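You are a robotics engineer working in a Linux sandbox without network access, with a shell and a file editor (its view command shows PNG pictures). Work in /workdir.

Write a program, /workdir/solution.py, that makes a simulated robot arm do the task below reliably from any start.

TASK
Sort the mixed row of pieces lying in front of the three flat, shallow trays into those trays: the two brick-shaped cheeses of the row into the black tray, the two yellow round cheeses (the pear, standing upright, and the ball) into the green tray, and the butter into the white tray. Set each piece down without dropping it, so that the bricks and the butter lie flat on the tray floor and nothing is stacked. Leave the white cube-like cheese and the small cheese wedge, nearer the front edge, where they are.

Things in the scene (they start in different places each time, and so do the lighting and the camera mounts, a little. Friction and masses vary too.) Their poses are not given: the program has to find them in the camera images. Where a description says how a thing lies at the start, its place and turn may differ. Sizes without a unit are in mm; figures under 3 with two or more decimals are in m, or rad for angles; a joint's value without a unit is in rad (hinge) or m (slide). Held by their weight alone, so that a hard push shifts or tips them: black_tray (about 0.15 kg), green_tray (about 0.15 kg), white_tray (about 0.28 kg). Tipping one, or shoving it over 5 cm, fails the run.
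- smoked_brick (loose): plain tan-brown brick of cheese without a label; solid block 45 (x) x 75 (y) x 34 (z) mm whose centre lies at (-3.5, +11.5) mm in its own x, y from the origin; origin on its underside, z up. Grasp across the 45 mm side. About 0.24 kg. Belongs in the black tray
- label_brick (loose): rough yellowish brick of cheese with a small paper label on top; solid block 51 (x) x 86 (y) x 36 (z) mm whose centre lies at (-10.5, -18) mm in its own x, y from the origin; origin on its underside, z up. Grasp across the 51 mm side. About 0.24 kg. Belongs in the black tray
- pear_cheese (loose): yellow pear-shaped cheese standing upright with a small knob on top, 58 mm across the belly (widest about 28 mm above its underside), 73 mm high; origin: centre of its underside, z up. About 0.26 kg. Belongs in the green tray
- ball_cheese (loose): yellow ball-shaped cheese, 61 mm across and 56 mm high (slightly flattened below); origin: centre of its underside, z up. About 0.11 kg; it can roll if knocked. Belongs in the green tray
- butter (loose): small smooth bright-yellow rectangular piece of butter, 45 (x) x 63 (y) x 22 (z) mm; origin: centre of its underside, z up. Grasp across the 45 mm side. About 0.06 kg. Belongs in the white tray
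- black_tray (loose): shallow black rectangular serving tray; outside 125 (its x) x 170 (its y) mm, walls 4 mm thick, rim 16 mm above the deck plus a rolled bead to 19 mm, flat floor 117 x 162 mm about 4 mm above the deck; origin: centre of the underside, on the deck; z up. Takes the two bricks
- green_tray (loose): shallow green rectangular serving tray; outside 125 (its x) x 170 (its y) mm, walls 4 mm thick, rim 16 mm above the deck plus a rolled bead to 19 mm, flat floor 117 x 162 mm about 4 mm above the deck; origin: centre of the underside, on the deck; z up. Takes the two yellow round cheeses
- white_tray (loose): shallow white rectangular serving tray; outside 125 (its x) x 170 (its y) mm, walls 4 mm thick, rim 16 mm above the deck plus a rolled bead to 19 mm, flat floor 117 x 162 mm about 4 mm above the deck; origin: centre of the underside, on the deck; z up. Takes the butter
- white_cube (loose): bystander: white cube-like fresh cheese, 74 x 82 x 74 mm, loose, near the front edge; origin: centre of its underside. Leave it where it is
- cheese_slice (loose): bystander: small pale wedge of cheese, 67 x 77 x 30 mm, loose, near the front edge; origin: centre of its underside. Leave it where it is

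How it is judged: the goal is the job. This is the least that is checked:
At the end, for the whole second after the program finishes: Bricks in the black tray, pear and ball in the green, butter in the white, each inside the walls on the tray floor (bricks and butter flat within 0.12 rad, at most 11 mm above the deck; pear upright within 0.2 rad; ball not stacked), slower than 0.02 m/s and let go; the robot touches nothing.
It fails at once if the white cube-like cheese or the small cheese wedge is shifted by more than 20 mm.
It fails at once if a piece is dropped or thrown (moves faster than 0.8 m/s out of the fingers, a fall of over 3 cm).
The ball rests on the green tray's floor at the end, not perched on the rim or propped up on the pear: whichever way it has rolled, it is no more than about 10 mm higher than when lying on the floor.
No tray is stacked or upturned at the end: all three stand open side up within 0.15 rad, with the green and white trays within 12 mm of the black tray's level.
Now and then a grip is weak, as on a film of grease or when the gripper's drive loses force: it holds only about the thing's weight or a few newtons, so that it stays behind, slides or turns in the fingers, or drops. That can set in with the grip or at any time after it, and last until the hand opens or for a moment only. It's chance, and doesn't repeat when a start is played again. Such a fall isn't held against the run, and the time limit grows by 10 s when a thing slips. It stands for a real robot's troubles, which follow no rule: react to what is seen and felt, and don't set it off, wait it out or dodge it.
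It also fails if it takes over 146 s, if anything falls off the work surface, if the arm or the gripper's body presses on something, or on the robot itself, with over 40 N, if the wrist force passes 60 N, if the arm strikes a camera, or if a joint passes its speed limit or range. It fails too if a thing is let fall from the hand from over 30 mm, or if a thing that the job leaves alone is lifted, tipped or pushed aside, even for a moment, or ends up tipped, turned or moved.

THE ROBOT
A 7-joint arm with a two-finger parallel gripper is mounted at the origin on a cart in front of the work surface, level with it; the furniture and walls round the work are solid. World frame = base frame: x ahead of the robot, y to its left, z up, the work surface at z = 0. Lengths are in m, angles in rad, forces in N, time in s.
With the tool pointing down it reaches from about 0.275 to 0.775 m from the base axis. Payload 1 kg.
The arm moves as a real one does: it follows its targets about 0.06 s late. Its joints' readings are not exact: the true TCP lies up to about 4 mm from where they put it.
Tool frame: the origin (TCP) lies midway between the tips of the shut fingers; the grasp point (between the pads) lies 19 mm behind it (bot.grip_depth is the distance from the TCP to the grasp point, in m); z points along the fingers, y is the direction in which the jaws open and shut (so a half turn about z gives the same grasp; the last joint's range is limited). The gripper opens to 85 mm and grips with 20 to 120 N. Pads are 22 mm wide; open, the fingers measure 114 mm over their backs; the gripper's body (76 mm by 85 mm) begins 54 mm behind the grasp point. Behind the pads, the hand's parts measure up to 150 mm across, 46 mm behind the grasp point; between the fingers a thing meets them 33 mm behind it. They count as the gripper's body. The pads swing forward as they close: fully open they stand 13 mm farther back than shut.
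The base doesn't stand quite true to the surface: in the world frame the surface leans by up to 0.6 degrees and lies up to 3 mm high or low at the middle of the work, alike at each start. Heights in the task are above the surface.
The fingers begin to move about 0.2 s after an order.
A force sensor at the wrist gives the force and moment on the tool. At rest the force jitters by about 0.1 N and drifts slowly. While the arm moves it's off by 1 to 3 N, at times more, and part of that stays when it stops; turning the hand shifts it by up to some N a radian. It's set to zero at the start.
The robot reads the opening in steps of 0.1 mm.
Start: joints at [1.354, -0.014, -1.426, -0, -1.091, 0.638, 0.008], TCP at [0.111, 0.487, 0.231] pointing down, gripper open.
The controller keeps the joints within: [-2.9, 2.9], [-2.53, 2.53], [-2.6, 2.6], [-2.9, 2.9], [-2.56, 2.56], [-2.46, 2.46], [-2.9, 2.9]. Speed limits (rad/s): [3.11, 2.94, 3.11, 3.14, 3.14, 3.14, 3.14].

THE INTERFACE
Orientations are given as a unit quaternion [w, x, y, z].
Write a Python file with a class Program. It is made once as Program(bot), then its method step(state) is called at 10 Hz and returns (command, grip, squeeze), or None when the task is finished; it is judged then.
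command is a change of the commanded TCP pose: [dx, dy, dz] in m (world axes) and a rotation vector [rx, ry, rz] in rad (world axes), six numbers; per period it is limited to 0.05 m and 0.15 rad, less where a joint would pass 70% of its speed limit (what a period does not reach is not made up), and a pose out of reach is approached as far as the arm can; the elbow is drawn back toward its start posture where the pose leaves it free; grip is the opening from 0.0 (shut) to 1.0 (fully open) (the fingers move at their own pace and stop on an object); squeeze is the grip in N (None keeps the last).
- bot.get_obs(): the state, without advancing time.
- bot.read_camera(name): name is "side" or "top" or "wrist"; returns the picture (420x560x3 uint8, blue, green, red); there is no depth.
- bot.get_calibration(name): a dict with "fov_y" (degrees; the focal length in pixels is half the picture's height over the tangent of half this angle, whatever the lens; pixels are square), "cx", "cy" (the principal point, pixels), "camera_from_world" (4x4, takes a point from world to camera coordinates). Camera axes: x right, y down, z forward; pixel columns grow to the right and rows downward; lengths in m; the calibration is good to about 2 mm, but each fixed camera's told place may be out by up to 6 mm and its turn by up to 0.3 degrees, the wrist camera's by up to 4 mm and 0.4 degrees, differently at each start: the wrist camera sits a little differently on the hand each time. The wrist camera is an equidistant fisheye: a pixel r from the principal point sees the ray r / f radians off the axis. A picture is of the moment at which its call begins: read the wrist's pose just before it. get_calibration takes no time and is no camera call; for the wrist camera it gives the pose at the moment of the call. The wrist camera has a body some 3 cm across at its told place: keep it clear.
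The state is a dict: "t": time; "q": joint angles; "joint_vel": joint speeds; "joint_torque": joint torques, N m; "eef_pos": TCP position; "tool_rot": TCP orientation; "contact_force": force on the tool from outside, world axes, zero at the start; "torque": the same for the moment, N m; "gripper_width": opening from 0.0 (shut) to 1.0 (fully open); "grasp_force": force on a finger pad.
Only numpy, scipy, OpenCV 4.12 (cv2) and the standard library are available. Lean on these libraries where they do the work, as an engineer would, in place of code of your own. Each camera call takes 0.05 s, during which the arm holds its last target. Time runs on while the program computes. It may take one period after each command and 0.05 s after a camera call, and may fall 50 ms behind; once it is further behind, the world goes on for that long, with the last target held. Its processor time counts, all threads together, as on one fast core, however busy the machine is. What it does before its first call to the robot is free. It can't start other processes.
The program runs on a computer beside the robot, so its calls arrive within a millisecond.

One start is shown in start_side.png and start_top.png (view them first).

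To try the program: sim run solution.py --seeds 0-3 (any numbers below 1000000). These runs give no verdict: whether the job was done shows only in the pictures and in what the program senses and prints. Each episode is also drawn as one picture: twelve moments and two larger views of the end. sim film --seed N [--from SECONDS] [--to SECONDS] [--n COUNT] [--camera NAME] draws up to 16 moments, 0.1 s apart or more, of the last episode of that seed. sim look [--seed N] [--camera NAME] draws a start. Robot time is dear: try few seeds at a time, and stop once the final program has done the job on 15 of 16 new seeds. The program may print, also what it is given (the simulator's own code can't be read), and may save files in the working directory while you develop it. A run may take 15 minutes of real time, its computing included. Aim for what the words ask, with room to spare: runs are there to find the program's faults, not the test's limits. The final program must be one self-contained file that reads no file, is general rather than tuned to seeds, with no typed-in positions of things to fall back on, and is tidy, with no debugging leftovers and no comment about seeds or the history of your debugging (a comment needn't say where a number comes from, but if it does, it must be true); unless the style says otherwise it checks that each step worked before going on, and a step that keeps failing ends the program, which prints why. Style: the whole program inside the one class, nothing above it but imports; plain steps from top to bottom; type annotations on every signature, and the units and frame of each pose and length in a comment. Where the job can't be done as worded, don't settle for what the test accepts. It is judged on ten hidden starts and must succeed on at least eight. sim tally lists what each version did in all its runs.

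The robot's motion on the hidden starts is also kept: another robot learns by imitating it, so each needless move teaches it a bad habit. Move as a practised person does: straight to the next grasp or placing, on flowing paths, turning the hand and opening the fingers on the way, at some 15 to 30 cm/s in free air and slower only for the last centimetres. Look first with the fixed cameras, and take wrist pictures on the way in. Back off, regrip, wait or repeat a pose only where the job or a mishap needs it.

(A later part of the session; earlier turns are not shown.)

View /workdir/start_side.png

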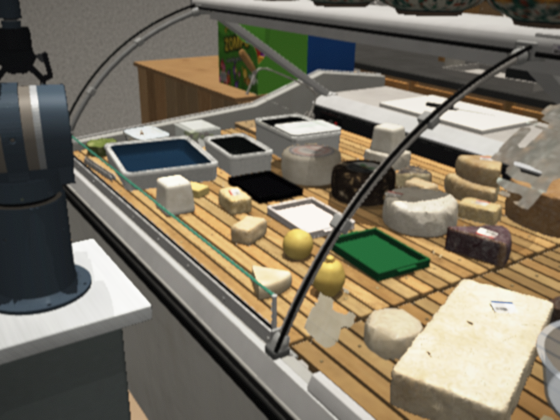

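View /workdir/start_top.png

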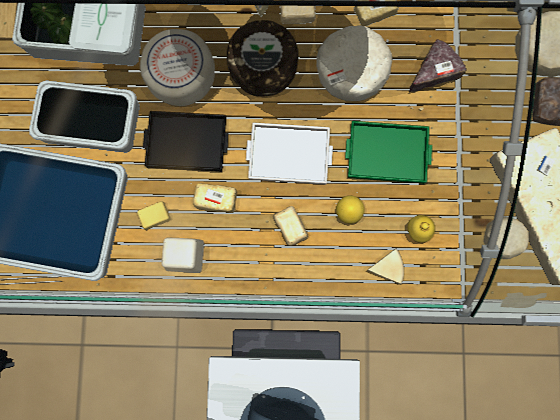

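View /workdir/m0.png

View /workdir/m1.png

```text
seed 0: ran (28.2 s)
  peaks (forces smoothed over 0.04 s; joint_speed as a share of its limit): {'wrist_N': 28.17, 'joint_speed': 0.51}
  printed:
    touch [ 0.39034396 -0.04979141  0.00404631] [ 0.39  -0.05   0.002] [-4.02527584 -0.05677091 27.78202548] 0.0
    touch [ 0.39039551 -0.04977676  0.00081162] [ 0.39  -0.05  -0.001] [-1.89053099  0.4691723  22.51553751] 0.5996838407494144
    touch [ 0.39009186 -0.04975183 -0.0089587 ] [ 0.39 -0.05 -0.01] [-1.20817835 -1.32830657 18.28635206] 0.9999765807962527
    touch [0.5207816  0.20077351 0.00540106] [0.52  0.2   0.003] [-2.56882058 -1.50351713 19.64354659] 0.0
    touch [ 0.52018831 -0.21997593  0.00334543] [ 0.52  -0.22   0.002] [-1.70704038  0.46921132 18.11576305] 0.0
seed 0 drawn, picture: /workdir/pics/film_17_0.png
1 run
0.00 [0.1114 0.4871 0.2307] [0. 0. 0.] [ 1.7 -1.7 -0.5] [0. 0. 0.] 85.0 [ 1.35 -0.01 -1.43  0.   -1.09  0.64  0.01]
0.10 [0.1115 0.4871 0.2308] [ 1.5 -1.7 -0.6] [ 4.8 -5.  -1.5] [-0.3 -0.1 -0.2] 85.0 [ 1.35 -0.01 -1.43  0.   -1.09  0.64  0.01]
0.20 [0.1144 0.4862 0.2317] [ 3.5 -5.7 -3.1] [ 7.7 -7.9 -2.4] [-0.9  1.   0.2] 85.0 [ 1.35 -0.02 -1.43  0.   -1.09  0.63 -0.  ]
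0.30 [0.121  0.4795 0.23  ] [ 4.6 -7.  -3.7] [ 10.4 -10.6  -3.2] [-0.6  0.5  0.5] 85.0 [ 1.33 -0.03 -1.45  0.   -1.1   0.63 -0.02]
0.40 [0.1303 0.4688 0.2262] [ 5.7 -6.9 -3.1] [ 12.7 -13.   -3.9] [-0.8  0.4  0.5] 85.0 [ 1.31 -0.05 -1.47  0.   -1.11  0.61 -0.05]
0.50 [0.142  0.4566 0.2223] [ 6.7 -7.7 -3.1] [ 14.8 -15.1  -4.6] [-0.3  0.3  0.3] 85.0 [ 1.28 -0.08 -1.5   0.   -1.12  0.6  -0.09]
0.60 [0.1557 0.4427 0.2183] [ 7.7 -8.8 -3.7] [ 16.5 -16.9  -5.1] [-0.9  0.1  0.1] 85.0 [ 1.24 -0.11 -1.53  0.   -1.13  0.58 -0.13]
0.70 [0.1714 0.4267 0.2136] [ 8.6 -9.8 -4. ] [ 18.1 -18.5  -5.6] [-1.1  0.2  0.2] 85.0 [ 1.2  -0.13 -1.57  0.   -1.14  0.57 -0.19]
0.80 [0.1887 0.4089 0.2082] [  9.4 -10.5  -4.3] [ 19.3 -19.8  -6. ] [-0.8  0.5 -0.2] 85.0 [ 1.15 -0.16 -1.6   0.   -1.15  0.55 -0.25]
0.90 [0.2073 0.3897 0.2025] [ 10.  -11.1  -4.5] [ 20.3 -20.7  -6.3] [-0.7 -0.3 -0.1] 85.0 [ 1.09 -0.19 -1.64  0.   -1.16  0.53 -0.32]
1.00 [0.2271 0.3694 0.1964] [ 10.5 -11.5  -4.7] [ 21.  -21.5  -6.5] [ 0.   0.4 -0.7] 85.0 [ 1.03 -0.21 -1.67  0.   -1.17  0.52 -0.39]
1.10 [0.2478 0.3483 0.1901] [ 10.8 -11.8  -4.9] [ 21.4 -21.9  -6.6] [-0.2  0.2 -0.3] 85.0 [ 0.96 -0.23 -1.69  0.   -1.17  0.5  -0.47]
1.20 [0.269  0.3265 0.1836] [ 10.9 -11.9  -4.9] [ 21.5 -22.   -6.6] [ 0.6  1.1 -0.4] 85.0 [ 0.89 -0.24 -1.72  0.   -1.17  0.49 -0.55]
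1.30 [0.2901 0.304  0.1769] [ 11.3 -11.5  -4.9] [ 21.4 -21.9  -6.6] [-1.1  0.  -0.2] 85.0 [ 0.82 -0.24 -1.74  0.   -1.17  0.47 -0.64]
1.40 [0.3106 0.281  0.171 ] [ 12.2 -10.3  -5.6] [ 21.  -21.5  -6.5] [-0.3  1.1 -0.8] 85.0 [ 0.74 -0.24 -1.75  0.   -1.17  0.46 -0.73]
1.50 [0.3323 0.2597 0.1667] [ 11.5 -10.5  -7.7] [ 20.3 -20.7  -6.3] [0.  0.9 0.1] 85.0 [ 0.67 -0.24 -1.75  0.   -1.16  0.46 -0.81]
1.60 [0.353  0.2386 0.1607] [ 11.1 -10.1  -8. ] [ 19.3 -19.8  -6. ] [-0.1  1.1  0.3] 85.0 [ 0.6  -0.22 -1.75  0.   -1.15  0.45 -0.89]
1.70 [0.3711 0.2172 0.1523] [12.2 -8.5 -5.6] [ 18.1 -18.5  -5.6] [-0.2  0.1 -0.3] 85.0 [ 0.54 -0.2  -1.75  0.   -1.14  0.45 -0.97]
1.80 [0.3883 0.1973 0.1447] [13.1 -7.  -3.6] [ 16.5 -16.9  -5.1] [-0.8  0.5 -0.4] 85.0 [ 0.48 -0.18 -1.75  0.   -1.12  0.45 -1.04]
1.90 [0.4059 0.1797 0.1395] [12.1 -6.4 -3.4] [ 14.8 -15.1  -4.6] [0.2 0.1 0. ] 85.0 [ 0.43 -0.15 -1.74  0.   -1.11  0.45 -1.11]
2.00 [0.4222 0.1639 0.1349] [10.5 -5.8 -3.4] [ 12.7 -13.   -3.9] [-0.1 -0.2  0.3] 85.0 [ 0.38 -0.12 -1.72  0.   -1.09  0.45 -1.16]
2.10 [0.4368 0.1501 0.1306] [ 8.6 -4.9 -3. ] [ 10.4 -10.6  -3.2] [-0.4  0.   0.4] 85.0 [ 0.34 -0.09 -1.71  0.   -1.08  0.45 -1.21]
2.20 [0.4485 0.1382 0.127 ] [ 7.2 -3.7 -2.6] [ 7.7 -7.9 -2.4] [-1.  -0.3  0. ] 85.0 [ 0.31 -0.07 -1.69  0.   -1.07  0.45 -1.25]
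2.30 [0.4577 0.1289 0.1242] [ 5.8 -2.2 -2.2] [ 4.8 -5.  -1.5] [-0.4  0.5  0.2] 85.0 [ 0.28 -0.05 -1.68  0.   -1.05  0.45 -1.28]
2.40 [0.4648 0.1228 0.1223] [ 3.5 -1.1 -1.7] [ 1.7 -1.7 -0.5] [-0.2  0.1 -0.3] 85.0 [ 0.27 -0.03 -1.67  0.   -1.05  0.46 -1.3 ]
2.50 [0.4689 0.1199 0.1211] [ 1.1  0.1 -1.1] [0. 0. 0.] [-0.3 -0.1 -0. ] 85.0 [ 0.26 -0.02 -1.66  0.   -1.04  0.46 -1.31]
2.60 [0.4698 0.1195 0.1206] [ 0.2  0.5 -0.6] [0. 0. 0.] [-0.3  0.2  0.1] 85.0 [ 0.26 -0.01 -1.65  0.   -1.04  0.46 -1.31]
2.70 [0.4698 0.1195 0.1206] [ 0.2  0.5 -0.6] [0. 0. 0.] [-0.2  0.3 -0.1] 85.0 [ 0.26 -0.01 -1.65  0.   -1.04  0.46 -1.31]
2.80 [0.4699 0.1195 0.1207] [ 0.1  0.5 -0.7] [ 0.  -4.8 -0.6] [-0.1  0.1 -0. ] 85.0 [ 0.26 -0.01 -1.65  0.   -1.04  0.46 -1.31]
3.05 [0.4704 0.1192 0.1209] [-0.4 -4.  -1.5] [  0.  -12.9  -1.5] [-0.4  0.3  0.1] 85.0 [ 0.25 -0.01 -1.65  0.   -1.04  0.46 -1.32]
3.15 [0.4716 0.1121 0.1203] [-1.6 -9.7 -2.4] [  0.  -19.   -2.2] [-0.1  0.9 -0.3] 85.0 [ 0.24 -0.01 -1.66  0.   -1.04  0.46 -1.34]
3.25 [0.4725 0.0957 0.1174] [ -2.5 -12.5  -1.8] [  0.  -23.1  -2.7] [0.2 0.3 0.4] 85.0 [ 0.21 -0.02 -1.67  0.   -1.04  0.45 -1.37]
3.35 [0.4717 0.0739 0.1144] [ -1.7 -13.7  -1.4] [  0.  -25.2  -3. ] [-0.6 -0.5  0.3] 85.0 [ 0.16 -0.03 -1.68  0.   -1.04  0.45 -1.41]
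3.45 [0.4717 0.0493 0.1117] [ -1.7 -14.3  -1.7] [  0.  -25.2  -3. ] [-0.5  0.3  0.6] 85.0 [ 0.11 -0.04 -1.7   0.   -1.04  0.44 -1.46]
3.55 [0.4716 0.0236 0.1088] [ -1.6 -13.8  -1.7] [  0.  -23.1  -2.7] [ 0.3 -0.6 -0.7] 85.0 [ 0.06 -0.04 -1.71  0.   -1.04  0.43 -1.51]
3.65 [ 0.4708 -0.0011  0.1061] [ -0.8 -12.2  -1.8] [  0.  -19.   -2.2] [-0.7 -0.  -0.6] 85.0 [ 0.   -0.04 -1.71  0.   -1.04  0.43 -1.57]
3.75 [ 0.4702 -0.0228  0.1052] [-0.2 -9.5 -3.1] [  0.  -12.9  -1.5] [-0.4 -0.1 -0.5] 85.0 [-0.04 -0.04 -1.71  0.   -1.04  0.43 -1.61]
3.85 [ 0.4705 -0.0395  0.1046] [-0.5 -5.8 -4. ] [ 0.  -4.8 -0.6] [ 0.1 -0.4  0.2] 85.0 [-0.08 -0.04 -1.71  0.   -1.04  0.43 -1.64]
3.95 [ 0.4704 -0.0488  0.1029] [-0.4 -1.2 -2.9] [0. 0. 0.] [-0.3 -0.2 -0.3] 85.0 [-0.1  -0.04 -1.71  0.   -1.04  0.42 -1.66]
4.05 [ 0.4705 -0.0506  0.1019] [-0.5  0.6 -1.9] [0. 0. 0.] [-0.3  0.3 -0.2] 85.0 [-0.1  -0.03 -1.71  0.   -1.04  0.42 -1.67]
4.15 [ 0.4706 -0.0506  0.1018] [-0.6  0.6 -1.8] [0. 0. 0.] [-0.5  0.5  0.1] 85.0 [-0.1  -0.03 -1.71  0.   -1.04  0.42 -1.67]
4.25 [ 0.4703 -0.0505  0.1013] [-0.3  0.5 -1.3] [ 0.  -4.2  0. ] [-0.2  0.2  0.2] 85.0 [-0.1  -0.03 -1.71  0.   -1.04  0.42 -1.67]
4.50 [ 0.4702 -0.0502  0.1007] [-0.2 -4.  -0.7] [  0.  -11.4   0. ] [-0.   0.7  0.1] 85.0 [-0.1  -0.03 -1.71  0.   -1.04  0.42 -1.67]
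4.60 [ 0.4696 -0.0562  0.0996] [ 0.4 -9.4  0.4] [  0.  -16.8   0. ] [0.3 1.3 0.1] 85.0 [-0.11 -0.03 -1.71  0.   -1.04  0.42 -1.69]
4.70 [ 0.4684 -0.0707  0.0977] [  1.6 -11.7   2.3] [  0.  -20.4   0. ] [-0.7 -0.   0. ] 85.0 [-0.14 -0.02 -1.71  0.   -1.03  0.42 -1.72]
4.80 [ 0.4685 -0.09    0.0973] [  1.5 -12.8   2.7] [  0.  -22.2   0. ] [-0.5  0.1 -0.5] 85.0 [-0.18 -0.01 -1.7   0.   -1.03  0.42 -1.76]
4.90 [ 0.4687 -0.1116  0.0975] [  1.3 -13.4   2.5] [  0.  -22.2   0. ] [ 0.3 -0.1  0.3] 85.0 [-0.23 -0.   -1.69  0.   -1.02  0.43 -1.8 ]
5.00 [ 0.4687 -0.1342  0.0976] [  1.3 -13.    2.4] [  0.  -20.4   0. ] [ 0.3 -0.3  0.1] 85.0 [-0.27  0.02 -1.68  0.   -1.02  0.44 -1.84]
5.10 [ 0.4687 -0.1558  0.0975] [  1.3 -11.8   2.5] [  0.  -16.8   0. ] [-1.   0.2 -0.9] 85.0 [-0.31  0.03 -1.66  0.   -1.01  0.44 -1.89]
5.20 [ 0.4687 -0.1749  0.0975] [ 1.3 -9.5  2.5] [  0.  -11.4   0. ] [-0.3 -0.9 -0.7] 85.0 [-0.35  0.05 -1.64  0.   -1.    0.45 -1.92]
5.30 [ 0.4686 -0.1895  0.0976] [ 1.4 -6.3  2.4] [ 0.  -4.2  0. ] [ 0.2 -0.4 -0.5] 85.0 [-0.38  0.07 -1.62  0.   -0.99  0.46 -1.95]
5.40 [ 0.4692 -0.198   0.0985] [ 0.8 -2.   1.5] [0. 0. 0.] [-0.6  0.1 -0.6] 85.0 [-0.39  0.08 -1.61  0.   -0.99  0.46 -1.96]
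5.50 [ 0.4698 -0.1999  0.0995] [ 0.2 -0.1  0.5] [0. 0. 0.] [-0.2  0.2  0.1] 85.0 [-0.4   0.08 -1.61  0.   -0.99  0.47 -1.97]
5.60 [ 0.4696 -0.1998  0.0995] [ 0.4 -0.2  0.5] [0. 0. 0.] [-0.4 -0.2 -0.2] 85.0 [-0.4   0.08 -1.61  0.   -0.99  0.47 -1.97]
5.70 [ 0.4696 -0.1998  0.0995] [ 0.4 -0.2  0.5] [ 1.5  1.1 -0.2] [-0.5  0.3 -0.1] 85.0 [-0.4   0.08 -1.61  0.   -0.99  0.47 -1.97]
5.95 [ 0.47   -0.1996  0.1   ] [ 1.5  0.7 -0.2] [ 4.1  3.2 -0.6] [ 0.1 -0.1 -0. ] 85.0 [-0.4   0.08 -1.61  0.   -0.99  0.47 -1.96]
6.05 [ 0.473  -0.1979  0.1013] [ 2.6  2.2 -2.2] [ 6.4  4.9 -1. ] [-0.5 -0.2  0.3] 85.0 [-0.39  0.08 -1.6   0.   -0.99  0.47 -1.92]
6.15 [ 0.4785 -0.1941  0.1012] [ 3.5  3.3 -3. ] [ 8.3  6.4 -1.3] [-0.5 -0.1  0.4] 85.0 [-0.38  0.09 -1.59  0.   -0.98  0.47 -1.84]
6.25 [ 0.4858 -0.1884  0.1   ] [ 4.5  4.  -3.1] [ 9.8  7.6 -1.5] [-1.  -0.4  0.3] 85.0 [-0.36  0.11 -1.58  0.   -0.98  0.48 -1.74]
6.35 [ 0.4948 -0.1813  0.0985] [ 5.3  4.5 -3.2] [11.   8.4 -1.7] [-0.6 -0.4  0.7] 85.0 [-0.35  0.13 -1.56  0.   -0.97  0.48 -1.61]
6.45 [ 0.5053 -0.1733  0.0969] [ 5.9  4.9 -3.2] [11.7  9.  -1.8] [-0.2  0.1 -0.2] 85.0 [-0.32  0.15 -1.54  0.   -0.96  0.49 -1.47]
6.55 [ 0.5167 -0.1644  0.0952] [ 6.2  5.1 -3.3] [12.1  9.3 -1.9] [-0.9 -1.2 -0.3] 85.0 [-0.3   0.17 -1.52  0.   -0.95  0.5  -1.31]
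6.65 [ 0.5287 -0.1552  0.0933] [ 6.3  5.2 -3.3] [12.1  9.3 -1.9] [ 1.  -0.6 -0.3] 85.0 [-0.28  0.2  -1.5   0.   -0.94  0.51 -1.14]
6.75 [ 0.5409 -0.1457  0.0914] [ 6.2  5.1 -3.3] [11.7  9.  -1.8] [ 0.6 -0.7  0.3] 85.0 [-0.26  0.23 -1.47  0.   -0.92  0.52 -0.97]
6.85 [ 0.5529 -0.1364  0.0896] [ 5.9  4.8 -3.3] [11.   8.4 -1.7] [ 1.6 -0.7  1. ] 85.0 [-0.24  0.26 -1.44  0.   -0.91  0.53 -0.81]
6.95 [ 0.5644 -0.1275  0.0878] [ 5.4  4.3 -3.2] [ 9.8  7.6 -1.5] [ 0.4 -0.5  0.6] 85.0 [-0.22  0.29 -1.42  0.   -0.9   0.54 -0.65]
7.05 [ 0.575  -0.1194  0.0862] [ 4.7  3.7 -3.1] [ 8.3  6.4 -1.3] [ 0.8 -1.3  0.6] 85.0 [-0.2   0.31 -1.39  0.   -0.89  0.55 -0.51]
7.15 [ 0.5842 -0.1122  0.0847] [ 3.8  3.  -2.9] [ 6.4  4.9 -1. ] [ 1.2 -0.1  0.8] 85.0 [-0.18  0.34 -1.37  0.   -0.88  0.56 -0.38]
7.25 [ 0.5918 -0.1064  0.0835] [ 2.6  2.1 -2.7] [ 4.1  3.2 -0.6] [ 0.5 -0.5 -0.6] 85.0 [-0.17  0.36 -1.35  0.   -0.87  0.57 -0.28]
7.35 [ 0.5972 -0.1022  0.0826] [ 1.3  1.  -2.4] [ 1.5  1.1 -0.2] [ 1.4 -0.7  0.6] 85.0 [-0.16  0.37 -1.33  0.   -0.87  0.57 -0.21]
7.45 [ 0.6002 -0.0999  0.0821] [-0.2 -0.1 -2.1] [0. 0. 0.] [ 1.  -0.6  0.1] 85.0 [-0.16  0.38 -1.32  0.   -0.86  0.57 -0.17]
7.55 [ 0.6007 -0.0993  0.0818] [-0.7 -0.7 -1.8] [0. 0. 0.] [ 0.7 -0.9 -0.1] 85.0 [-0.16  0.38 -1.32  0.   -0.86  0.58 -0.16]
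7.65 [ 0.6007 -0.0993  0.0818] [-0.7 -0.7 -1.8] [0. 0. 0.] [ 0.8 -1.1  0.2] 85.0 [-0.16  0.38 -1.32  0.   -0.86  0.58 -0.16]
7.75 [ 0.6007 -0.0993  0.0818] [-0.7 -0.7 -1.8] [-2.7  0.6  0. ] [ 0.7 -0.9 -0.2] 85.0 [-0.16  0.38 -1.32  0.   -0.86  0.58 -0.16]
8.00 [ 0.6005 -0.0993  0.0812] [-3.1 -0.  -1.2] [-7.5  1.8  0. ] [ 1.  -0.8  0.4] 85.0 [-0.16  0.38 -1.32  0.   -0.86  0.58 -0.16]
8.10 [ 0.5965 -0.0989  0.0792] [-6.7  1.3  0.8] [-11.6   2.8   0. ] [ 1.9 -0.8  0.3] 85.0 [-0.16  0.37 -1.33  0.   -0.87  0.57 -0.16]
8.20 [ 0.5853 -0.0962  0.078 ] [-7.1  1.4  2. ] [-15.    3.6   0. ] [ 0.6 -0.7 -0. ] 85.0 [-0.16  0.34 -1.37  0.   -0.88  0.55 -0.16]
8.30 [ 0.5716 -0.0929  0.0783] [-8.4  1.7  1.7] [-17.6   4.2   0. ] [ 1.7 -1.3 -0.1] 85.0 [-0.15  0.3  -1.41  0.   -0.9   0.53 -0.15]
8.40 [ 0.5555 -0.089   0.0788] [-9.9  2.   1.2] [-19.5   4.6   0. ] [ 1.2 -1.4  0.6] 85.0 [-0.15  0.25 -1.47  0.   -0.92  0.51 -0.15]
8.50 [ 0.5369 -0.0846  0.079 ] [-10.8   2.2   1. ] [-20.6   4.9   0. ] [ 1.1 -0.8  0. ] 85.0 [-0.15  0.2  -1.53  0.   -0.94  0.48 -0.15]
8.60 [ 0.5166 -0.0798  0.079 ] [-11.1   2.3   1. ] [-21.   5.   0.] [ 1.2 -1.4 -0.4] 85.0 [-0.15  0.14 -1.59  0.   -0.96  0.45 -0.15]
8.70 [ 0.4957 -0.0748  0.0792] [-11.2   2.3   0.8] [-20.6   4.9   0. ] [ 0.9 -1.6  0.2] 85.0 [-0.14  0.08 -1.65  0.   -0.99  0.42 -0.14]
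8.80 [ 0.4747 -0.0698  0.0793] [-10.8   2.2   0.7] [-19.5   4.6   0. ] [ 1.3 -0.8 -0.3] 85.0 [-0.14  0.01 -1.72  0.   -1.02  0.4  -0.14]
8.90 [ 0.4545 -0.065   0.0794] [-10.    2.    0.6] [-17.6   4.2   0. ] [ 0.7 -1.5 -0.3] 85.0 [-0.13 -0.05 -1.77  0.   -1.04  0.38 -0.13]
9.00 [ 0.4357 -0.0605  0.0796] [-8.9  1.7  0.4] [-15.    3.6   0. ] [ 0.6 -1.5  0.5] 85.0 [-0.13 -0.11 -1.83  0.   -1.07  0.36 -0.13]
9.10 [ 0.4192 -0.0566  0.0797] [-7.4  1.4  0.3] [-11.6   2.8   0. ] [ 0.2 -0.9  0. ] 85.0 [-0.13 -0.16 -1.87  0.   -1.09  0.34 -0.13]
9.20 [ 0.4057 -0.0533  0.0798] [-5.5  0.9  0.2] [-7.5  1.8  0. ] [ 0.8 -1.4 -0.3] 85.0 [-0.12 -0.21 -1.91  0.   -1.11  0.33 -0.12]
9.30 [ 0.3959 -0.051   0.0799] [-3.2  0.3  0.1] [-2.7  0.6  0. ] [ 0.6 -1.1 -0.3] 85.0 [-0.12 -0.24 -1.94  0.   -1.13  0.32 -0.12]
9.40 [ 0.3908 -0.0497  0.0802] [-0.8 -0.3 -0.2] [0. 0. 0.] [ 0.5 -0.9  0.1] 85.0 [-0.12 -0.26 -1.95  0.   -1.13  0.31 -0.12]
9.50 [ 0.39   -0.0495  0.0805] [ 0.  -0.5 -0.5] [0. 0. 0.] [ 1.  -1.1 -0.1] 85.0 [-0.12 -0.26 -1.95  0.   -1.14  0.31 -0.12]
9.60 [ 0.39   -0.0497  0.0805] [ 0.  -0.3 -0.5] [0. 0. 0.] [ 1.1 -1.1  0.1] 85.0 [-0.12 -0.26 -1.95  0.   -1.14  0.31 -0.12]
9.70 [ 0.39   -0.0497  0.0805] [ 0.  -0.3 -0.5] [0. 0. 0.] [ 0.8 -1.   0. ] 85.0 [-0.12 -0.26 -1.95 -0.   -1.14  0.31 -0.12]
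9.95 [ 0.39   -0.0497  0.0805] [ 0.  -0.3 -0.5] [0. 0. 0.] [ 1.  -0.9  0.1] 85.0 [-0.12 -0.26 -1.95 -0.   -1.14  0.31 -0.12]
10.05 [ 0.39   -0.0498  0.0805] [ 0.  -0.2 -0.5] [0. 0. 0.] [ 0.9 -1.1 -0.2] 85.0 [-0.12 -0.26 -1.95 -0.   -1.14  0.31 -0.12]
10.15 [ 0.39   -0.0498  0.0805] [ 0.  -0.2 -0.5] [0. 0. 0.] [ 0.9 -1.  -0.2] 72.9 [-0.12 -0.26 -1.95 -0.   -1.14  0.31 -0.12]
10.25 [ 0.39   -0.0497  0.0805] [ 0.  -0.3 -0.5] [0. 0. 0.] [ 0.7 -1.   0.1] 60.1 [-0.12 -0.26 -1.95 -0.   -1.14  0.31 -0.12]
10.35 [ 0.39   -0.0497  0.0805] [ 0.  -0.3 -0.5] [0. 0. 0.] [ 1.  -1.  -0.1] 59.4 [-0.12 -0.26 -1.95 -0.   -1.14  0.31 -0.12]
10.45 [ 0.3903 -0.0498  0.0806] [-0.3 -0.2 -0.6] [0. 0. 0.] [ 0.9 -0.8 -0.3] 59.4 [-0.12 -0.26 -1.95 -0.   -1.14  0.31 -0.12]
10.55 [ 0.3905 -0.0498  0.0806] [-0.5 -0.2 -0.6] [0. 0. 0.] [ 1.1 -0.8 -0. ] 59.4 [-0.12 -0.26 -1.95 -0.   -1.14  0.31 -0.12]
10.65 [ 0.3903 -0.0498  0.0805] [-0.3 -0.2 -0.5] [0. 0. 0.] [ 1.  -0.9  0.1] 59.4 [-0.12 -0.26 -1.96 -0.   -1.13  0.31 -0.12]
10.75 [ 0.3901 -0.0498  0.0805] [-0.1 -0.2 -0.5] [0. 0. 0.] [ 0.6 -0.8 -0. ] 59.4 [-0.12 -0.26 -1.96 -0.   -1.13  0.31 -0.12]
10.95 [ 0.3901 -0.0498  0.0806] [-0.1 -0.2 -0.6] [0. 0. 0.] [ 0.9 -0.9  0. ] 59.4 [-0.12 -0.26 -1.96 -0.   -1.13  0.31 -0.12]
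11.05 [ 0.3902 -0.0498  0.0807] [-0.2 -0.2 -0.7] [0. 0. 0.] [ 1.  -0.9 -0. ] 59.4 [-0.12 -0.26 -1.96 -0.   -1.13  0.31 -0.12]
11.15 [ 0.3902 -0.0498  0.0808] [-0.2 -0.2 -0.8] [0. 0. 0.] [ 0.9 -0.9 -0.4] 46.4 [-0.12 -0.26 -1.96 -0.   -1.13  0.31 -0.12]
11.25 [ 0.3902 -0.0498  0.0807] [-0.2 -0.2 -0.7] [0. 0. 0.] [ 0.9 -1.  -0.2] 31.5 [-0.12 -0.26 -1.96 -0.   -1.13  0.31 -0.12]
11.35 [ 0.39   -0.0497  0.0805] [ 0.  -0.3 -0.5] [0. 0. 0.] [ 0.8 -0.9 -0.2] 16.4 [-0.12 -0.26 -1.96 -0.   -1.13  0.31 -0.12]
11.45 [ 0.39   -0.0497  0.0805] [ 0.  -0.3 -0.5] [0. 0. 0.] [ 0.6 -0.8 -0.1] 1.5 [-0.12 -0.26 -1.96 -0.   -1.13  0.31 -0.12]
11.55 [ 0.39   -0.0498  0.0806] [-0.  -0.2 -0.6] [0. 0. 0.] [ 1.1 -0.7  0.1] 0.0 [-0.12 -0.26 -1.96 -0.   -1.13  0.31 -0.12]
11.65 [ 0.3901 -0.0498  0.0806] [-0.1 -0.2 -0.6] [0. 0. 0.] [ 0.8 -0.7  0.1] 0.0 [-0.12 -0.26 -1.96 -0.   -1.13  0.31 -0.12]
11.75 [ 0.3901 -0.0498  0.0807] [-0.1 -0.2 -0.7] [ 0.   0.  -3.9] [ 0.9 -1.1 -0. ] 0.0 [-0.12 -0.26 -1.96 -0.   -1.13  0.31 -0.12]
11.95 [ 0.3903 -0.0498  0.08  ] [-0.3 -0.2 -3.9] [  0.   0. -10.] [ 1.4 -1.1 -0.1] 0.0 [-0.12 -0.26 -1.96 -0.   -1.13  0.31 -0.12]
12.05 [ 0.3914 -0.0499  0.0757] [-1.4 -0.1 -9.6] [  0.    0.  -13.7] [ 0.8 -0.8  0.4] 0.0 [-0.12 -0.26 -1.97 -0.   -1.12  0.31 -0.12]
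12.15 [ 0.3919 -0.05    0.0637] [ -1.9  -0.  -11.3] [  0.    0.  -14.9] [ 1.7 -1.1  0.4] 0.0 [-0.12 -0.25 -1.98 -0.   -1.11  0.29 -0.12]
12.25 [ 0.3902 -0.0498  0.047 ] [-0.2 -0.2 -9.5] [  0.    0.  -13.7] [ 0.9 -0.2  0.1] 0.0 [-0.12 -0.23 -2.   -0.   -1.09  0.27 -0.12]
12.35 [ 0.389  -0.0496  0.0308] [ 1.  -0.4 -7. ] [  0.   0. -10.] [ 1.2 -0.5 -0.6] 0.0 [-0.12 -0.2  -2.02 -0.   -1.07  0.26 -0.12]
12.45 [ 0.3885 -0.0496  0.0181] [ 1.5 -0.4 -4.2] [ 0.   0.  -3.9] [-0.1 -0.8  0.3] 0.0 [-0.12 -0.18 -2.03 -0.   -1.06  0.24 -0.12]
12.55 [ 0.3883 -0.0495  0.0107] [ 1.7 -0.5 -0.7] [0. 0. 0.] [ 0.6 -0.6 -0.1] 0.0 [-0.12 -0.17 -2.04 -0.   -1.05  0.23 -0.12]
12.65 [ 0.3889 -0.0496  0.0093] [ 1.1 -0.4  0.7] [0. 0. 0.] [ 1.3 -0.8  0.5] 0.0 [-0.12 -0.17 -2.04 -0.   -1.04  0.23 -0.12]
12.75 [ 0.389  -0.0496  0.0093] [ 1.  -0.4  0.7] [0. 0. 0.] [ 0.7 -1.   0.3] 0.0 [-0.12 -0.17 -2.04 -0.   -1.04  0.23 -0.12]
12.85 [ 0.389  -0.0496  0.0093] [ 1.  -0.4  0.7] [ 0.  0. -1.] [ 0.7 -0.9  0.1] 0.0 [-0.12 -0.17 -2.04 -0.   -1.04  0.23 -0.12]
12.95 [ 0.3893 -0.0497  0.0093] [ 0.7 -0.3 -0.3] [ 0.  0. -1.] [ 0.6 -0.9  0.1] 0.0 [-0.12 -0.17 -2.04 -0.   -1.04  0.23 -0.12]
13.05 [ 0.3904 -0.0498  0.0093] [-0.4 -0.2 -1.3] [ 0.  0. -1.] [ 0.8 -1.   0.1] 0.0 [-0.12 -0.17 -2.04 -0.   -1.04  0.23 -0.12]
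13.15 [ 0.3914 -0.0499  0.0094] [-1.4 -0.1 -2.4] [ 0.  0. -1.] [ 1.1 -1.   0.1] 0.0 [-0.12 -0.17 -2.04 -0.   -1.04  0.23 -0.12]
13.25 [ 0.3919 -0.05    0.0091] [-1.9 -0.  -3.1] [ 0.  0. -1.] [ 0.9 -0.9  0.3] 0.0 [-0.12 -0.17 -2.04 -0.   -1.04  0.23 -0.12]
13.35 [ 0.3914 -0.0499  0.0076] [-1.4 -0.1 -2.6] [ 0.  0. -1.] [ 0.9 -1.   0.4] 0.0 [-0.12 -0.17 -2.04 -0.   -1.04  0.23 -0.12]
13.45 [ 0.3907 -0.0498  0.0059] [-0.7 -0.2 -1.9] [ 0.  0. -1.] [ 0.5 -0.6  0.5] 0.0 [-0.12 -0.16 -2.04 -0.   -1.03  0.23 -0.12]
13.55 [ 0.3903 -0.0498  0.0044] [-0.3 -0.2 -1.4] [ 0.  0. -1.] [ 0.7 -0.7  0.1] 0.0 [-0.12 -0.16 -2.04 -0.   -1.03  0.22 -0.12]
13.65 [ 0.3903 -0.0498  0.0041] [-0.3 -0.2 -2.1] [0. 0. 0.] [-3.2  0.1 26.7] 0.0 [-0.12 -0.16 -2.04 -0.   -1.03  0.22 -0.12]
13.75 [ 0.3903 -0.0498  0.0041] [-0.3 -0.2 -2.1] [0. 0. 0.] [-4.2 -0.1 27.8] 0.0 [-0.12 -0.16 -2.04 -0.   -1.03  0.22 -0.12]
13.85 [ 0.3903 -0.0498  0.004 ] [-0.3 -0.2 -2. ] [0.  0.  1.6] [-4.  -0.1 27.8] 0.0 [-0.12 -0.16 -2.04 -0.   -1.03  0.22 -0.12]
14.05 [ 0.3903 -0.0498  0.004 ] [-0.3 -0.2 -0.5] [0.  0.  2.9] [-4.3  0.  27.8] 0.0 [-0.12 -0.16 -2.04 -0.   -1.03  0.22 -0.12]
14.15 [ 0.3903 -0.0498  0.0041] [-0.3 -0.2  2.4] [0.  0.  1.6] [-3.7  0.1 27.5] 0.0 [-0.12 -0.16 -2.04 -0.   -1.03  0.22 -0.12]
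14.25 [ 0.3907 -0.0499  0.0044] [-0.7 -0.1  3.6] [0. 0. 0.] [ 0.7 -8.   8.5] 13.1 [-0.12 -0.16 -2.04 -0.   -1.03  0.22 -0.12]
14.35 [ 0.3897 -0.0497  0.0044] [ 0.3 -0.3  3.6] [0. 0. 0.] [ 0.9 -1.   0.2] 28.1 [-0.12 -0.16 -2.05 -0.   -1.03  0.23 -0.12]
14.45 [ 0.3884 -0.0496  0.0046] [ 1.6 -0.4  3.4] [0. 0. 0.] [ 0.6 -1.  -0. ] 43.0 [-0.12 -0.16 -2.05 -0.   -1.03  0.23 -0.12]
14.55 [ 0.3882 -0.0495  0.0054] [ 1.8 -0.5  2.6] [0. 0. 0.] [ 0.8 -0.9  0.1] 51.0 [-0.12 -0.17 -2.05 -0.   -1.04  0.23 -0.12]
14.65 [ 0.3884 -0.0496  0.0063] [ 1.6 -0.4  1.7] [0. 0. 0.] [ 0.6 -1.1 -0.1] 51.0 [-0.12 -0.17 -2.04 -0.   -1.04  0.23 -0.12]
14.75 [ 0.3893 -0.0497  0.0074] [ 0.7 -0.3  0.6] [0. 0. 0.] [ 0.6 -1.1  0. ] 51.0 [-0.12 -0.17 -2.04 -0.   -1.04  0.23 -0.12]
14.85 [ 0.3898 -0.0497  0.0081] [ 0.2 -0.3 -0.1] [ 0.  0. -1.] [ 0.7 -1.1 -0.1] 51.0 [-0.12 -0.17 -2.04 -0.   -1.04  0.23 -0.12]
14.95 [ 0.39   -0.0497  0.0082] [ 0.  -0.3 -1.2] [ 0.  0. -1.] [ 0.7 -0.9 -0.3] 51.0 [-0.12 -0.17 -2.04 -0.   -1.04  0.23 -0.12]
15.05 [ 0.39   -0.0497  0.0082] [ 0.  -0.3 -2.2] [ 0.  0. -1.] [ 0.9 -1.   0. ] 51.0 [-0.12 -0.17 -2.04 -0.   -1.04  0.23 -0.12]
15.15 [ 0.39   -0.0497  0.0082] [ 0.  -0.3 -3.2] [ 0.  0. -1.] [ 0.4 -0.9 -0.2] 51.0 [-0.12 -0.17 -2.04 -0.   -1.04  0.23 -0.12]
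15.25 [ 0.391  -0.0499  0.0082] [-1.  -0.1 -4.2] [ 0.  0. -1.] [ 0.9 -0.7  0.2] 51.0 [-0.12 -0.17 -2.04 -0.   -1.03  0.23 -0.12]
15.35 [ 0.392  -0.05    0.0074] [-2.  -0.  -4.4] [ 0.  0. -1.] [ 0.9 -1.2  0. ] 51.0 [-0.12 -0.17 -2.04 -0.   -1.03  0.23 -0.12]
15.45 [ 0.3923 -0.05    0.0059] [-2.3  0.  -3.9] [ 0.  0. -1.] [ 1.1 -0.7  0.3] 51.0 [-0.12 -0.16 -2.04 -0.   -1.03  0.23 -0.12]
15.55 [ 0.3914 -0.0499  0.0038] [-1.4 -0.1 -2.8] [ 0.  0. -1.] [ 0.7 -1.4 -0.2] 51.0 [-0.12 -0.16 -2.04 -0.   -1.03  0.22 -0.12]
15.65 [ 0.3906 -0.0498  0.0018] [-0.6 -0.2 -1.8] [ 0.  0. -1.] [ 1.2 -1.4 -0.1] 51.0 [-0.12 -0.16 -2.05 -0.   -1.03  0.22 -0.12]
15.75 [ 0.3904 -0.0498  0.0009] [-0.4 -0.2 -1.9] [0. 0. 0.] [-1.2  0.  19.6] 51.0 [-0.12 -0.16 -2.05 -0.   -1.03  0.22 -0.12]
15.85 [ 0.3904 -0.0498  0.0008] [-0.4 -0.2 -1.8] [0. 0. 0.] [-2.   0.5 22.6] 51.0 [-0.12 -0.16 -2.05 -0.   -1.03  0.22 -0.12]
15.95 [ 0.3904 -0.0498  0.0008] [-0.4 -0.2 -1.8] [0.  0.  0.8] [-1.9  0.5 22.5] 51.0 [-0.12 -0.16 -2.05 -0.   -1.03  0.22 -0.12]
16.05 [ 0.3904 -0.0498  0.0008] [-0.4 -0.2 -1. ] [0.  0.  1.4] [-2.2  0.3 22.4] 51.0 [-0.12 -0.16 -2.05 -0.   -1.03  0.22 -0.12]
16.15 [ 0.3904 -0.0498  0.0008] [-0.4 -0.2  0.4] [0.  0.  0.8] [-2.   0.2 22.4] 51.0 [-0.12 -0.16 -2.05 -0.   -1.03  0.22 -0.12]
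16.25 [ 0.3903 -0.0498  0.0007] [-0.3 -0.2  1.3] [0. 0. 0.] [ 1.1 -0.8 -0. ] 63.9 [-0.12 -0.16 -2.05 -0.   -1.03  0.22 -0.12]
16.35 [ 0.3903 -0.0498  0.0007] [-0.3 -0.2  1.3] [0. 0. 0.] [ 1.  -0.8  0.2] 77.7 [-0.12 -0.16 -2.05 -0.   -1.03  0.22 -0.12]
16.45 [ 0.3902 -0.0498  0.0007] [-0.2 -0.2  1.3] [0. 0. 0.] [ 0.9 -0.9  0. ] 85.0 [-0.12 -0.16 -2.05 -0.   -1.03  0.22 -0.12]
16.55 [ 0.3898 -0.0497  0.0006] [ 0.2 -0.3  1.4] [0. 0. 0.] [ 0.7 -0.6  0.1] 85.0 [-0.12 -0.16 -2.05 -0.   -1.03  0.22 -0.12]
16.65 [ 0.3896 -0.0497  0.0011] [ 0.4 -0.3  0.9] [0. 0. 0.] [ 0.8 -0.9  0.1] 85.0 [-0.12 -0.16 -2.05 -0.   -1.03  0.22 -0.12]
16.75 [ 0.3897 -0.0497  0.0016] [ 0.3 -0.3  0.4] [0. 0. 0.] [ 0.7 -0.6  0. ] 85.0 [-0.12 -0.16 -2.05 -0.   -1.03  0.22 -0.12]
16.85 [ 0.3897 -0.0497  0.0019] [ 0.3 -0.3  0.1] [ 0.  0. -1.] [ 0.8 -0.7  0. ] 85.0 [-0.12 -0.16 -2.05 -0.   -1.03  0.22 -0.12]
16.95 [ 0.3897 -0.0497  0.002 ] [ 0.3 -0.3 -1. ] [ 0.  0. -1.] [ 1.  -0.9  0.1] 85.0 [-0.12 -0.16 -2.05 -0.   -1.03  0.22 -0.12]
17.05 [ 0.3897 -0.0497  0.002 ] [ 0.3 -0.3 -2. ] [ 0.  0. -1.] [ 0.9 -1.  -0.1] 85.0 [-0.12 -0.16 -2.05 -0.   -1.03  0.22 -0.12]
17.15 [ 0.3897 -0.0497  0.002 ] [ 0.3 -0.3 -3. ] [ 0.  0. -1.] [ 0.4 -1.1 -0.1] 85.0 [-0.12 -0.16 -2.05 -0.   -1.03  0.22 -0.12]
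17.25 [ 0.3908 -0.0498  0.002 ] [-0.8 -0.2 -4. ] [ 0.  0. -1.] [ 0.5 -0.8  0.1] 85.0 [-0.12 -0.16 -2.05 -0.   -1.03  0.22 -0.12]
17.35 [ 0.3915 -0.0499  0.0009] [-1.5 -0.1 -3.9] [ 0.  0. -1.] [ 1.  -1.  -0.2] 85.0 [-0.12 -0.16 -2.05 -0.   -1.02  0.22 -0.12]
17.45 [ 0.3907 -0.0498 -0.0014] [-0.7 -0.2 -2.6] [ 0.  0. -1.] [ 0.6 -1.  -0. ] 85.0 [-0.12 -0.15 -2.05 -0.   -1.02  0.22 -0.12]
17.55 [ 0.3901 -0.0498 -0.0033] [-0.1 -0.2 -1.7] [ 0.  0. -1.] [ 0.9 -0.8 -0.4] 85.0 [-0.12 -0.15 -2.05 -0.   -1.02  0.22 -0.12]
17.65 [ 0.39   -0.0497 -0.0046] [-0.  -0.3 -1.4] [ 0.  0. -1.] [ 0.7 -0.9 -0.4] 85.0 [-0.12 -0.15 -2.05 -0.   -1.02  0.22 -0.12]
17.75 [ 0.3901 -0.0498 -0.0057] [-0.1 -0.2 -1.3] [ 0.  0. -1.] [ 0.7 -0.9 -0.1] 85.0 [-0.12 -0.15 -2.05 -0.   -1.02  0.22 -0.12]
17.85 [ 0.3901 -0.0498 -0.0068] [-0.1 -0.2 -1.2] [ 0.  0. -1.] [ 0.7 -0.6 -0.3] 85.0 [-0.12 -0.14 -2.05 -0.   -1.01  0.21 -0.12]
17.95 [ 0.3901 -0.0498 -0.0078] [-0.1 -0.2 -1.2] [ 0.  0. -1.] [ 0.7 -0.5  0.2] 85.0 [-0.12 -0.14 -2.06 -0.   -1.01  0.21 -0.12]
18.05 [ 0.3901 -0.0498 -0.0088] [-0.1 -0.2 -1.2] [0. 0. 0.] [ 0.2 -1.1  7.1] 85.0 [-0.12 -0.14 -2.06 -0.   -1.01  0.21 -0.12]
18.15 [ 0.3901 -0.0498 -0.009 ] [-0.1 -0.2 -1. ] [0. 0. 0.] [-0.9 -1.3 18.1] 85.0 [-0.12 -0.14 -2.06 -0.   -1.01  0.21 -0.12]
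18.25 [ 0.3901 -0.0498 -0.009 ] [-0.1 -0.2 -1. ] [0.  0.  9.4] [-1.2 -1.3 18.3] 85.0 [-0.12 -0.14 -2.06 -0.   -1.01  0.21 -0.12]
18.35 [ 0.3898 -0.0497 -0.0085] [ 0.2 -0.3  7.9] [ 0.   0.  22.3] [ 0.9 -0.8 -0.4] 85.0 [-0.12 -0.14 -2.06 -0.   -1.01  0.21 -0.12]
18.45 [ 0.3832 -0.0489  0.0006] [ 6.8 -1.1 21.1] [ 0.   0.  26.6] [-0.9 -0.7 -1.8] 85.0 [-0.12 -0.16 -2.05 -0.   -1.03  0.23 -0.12]
```

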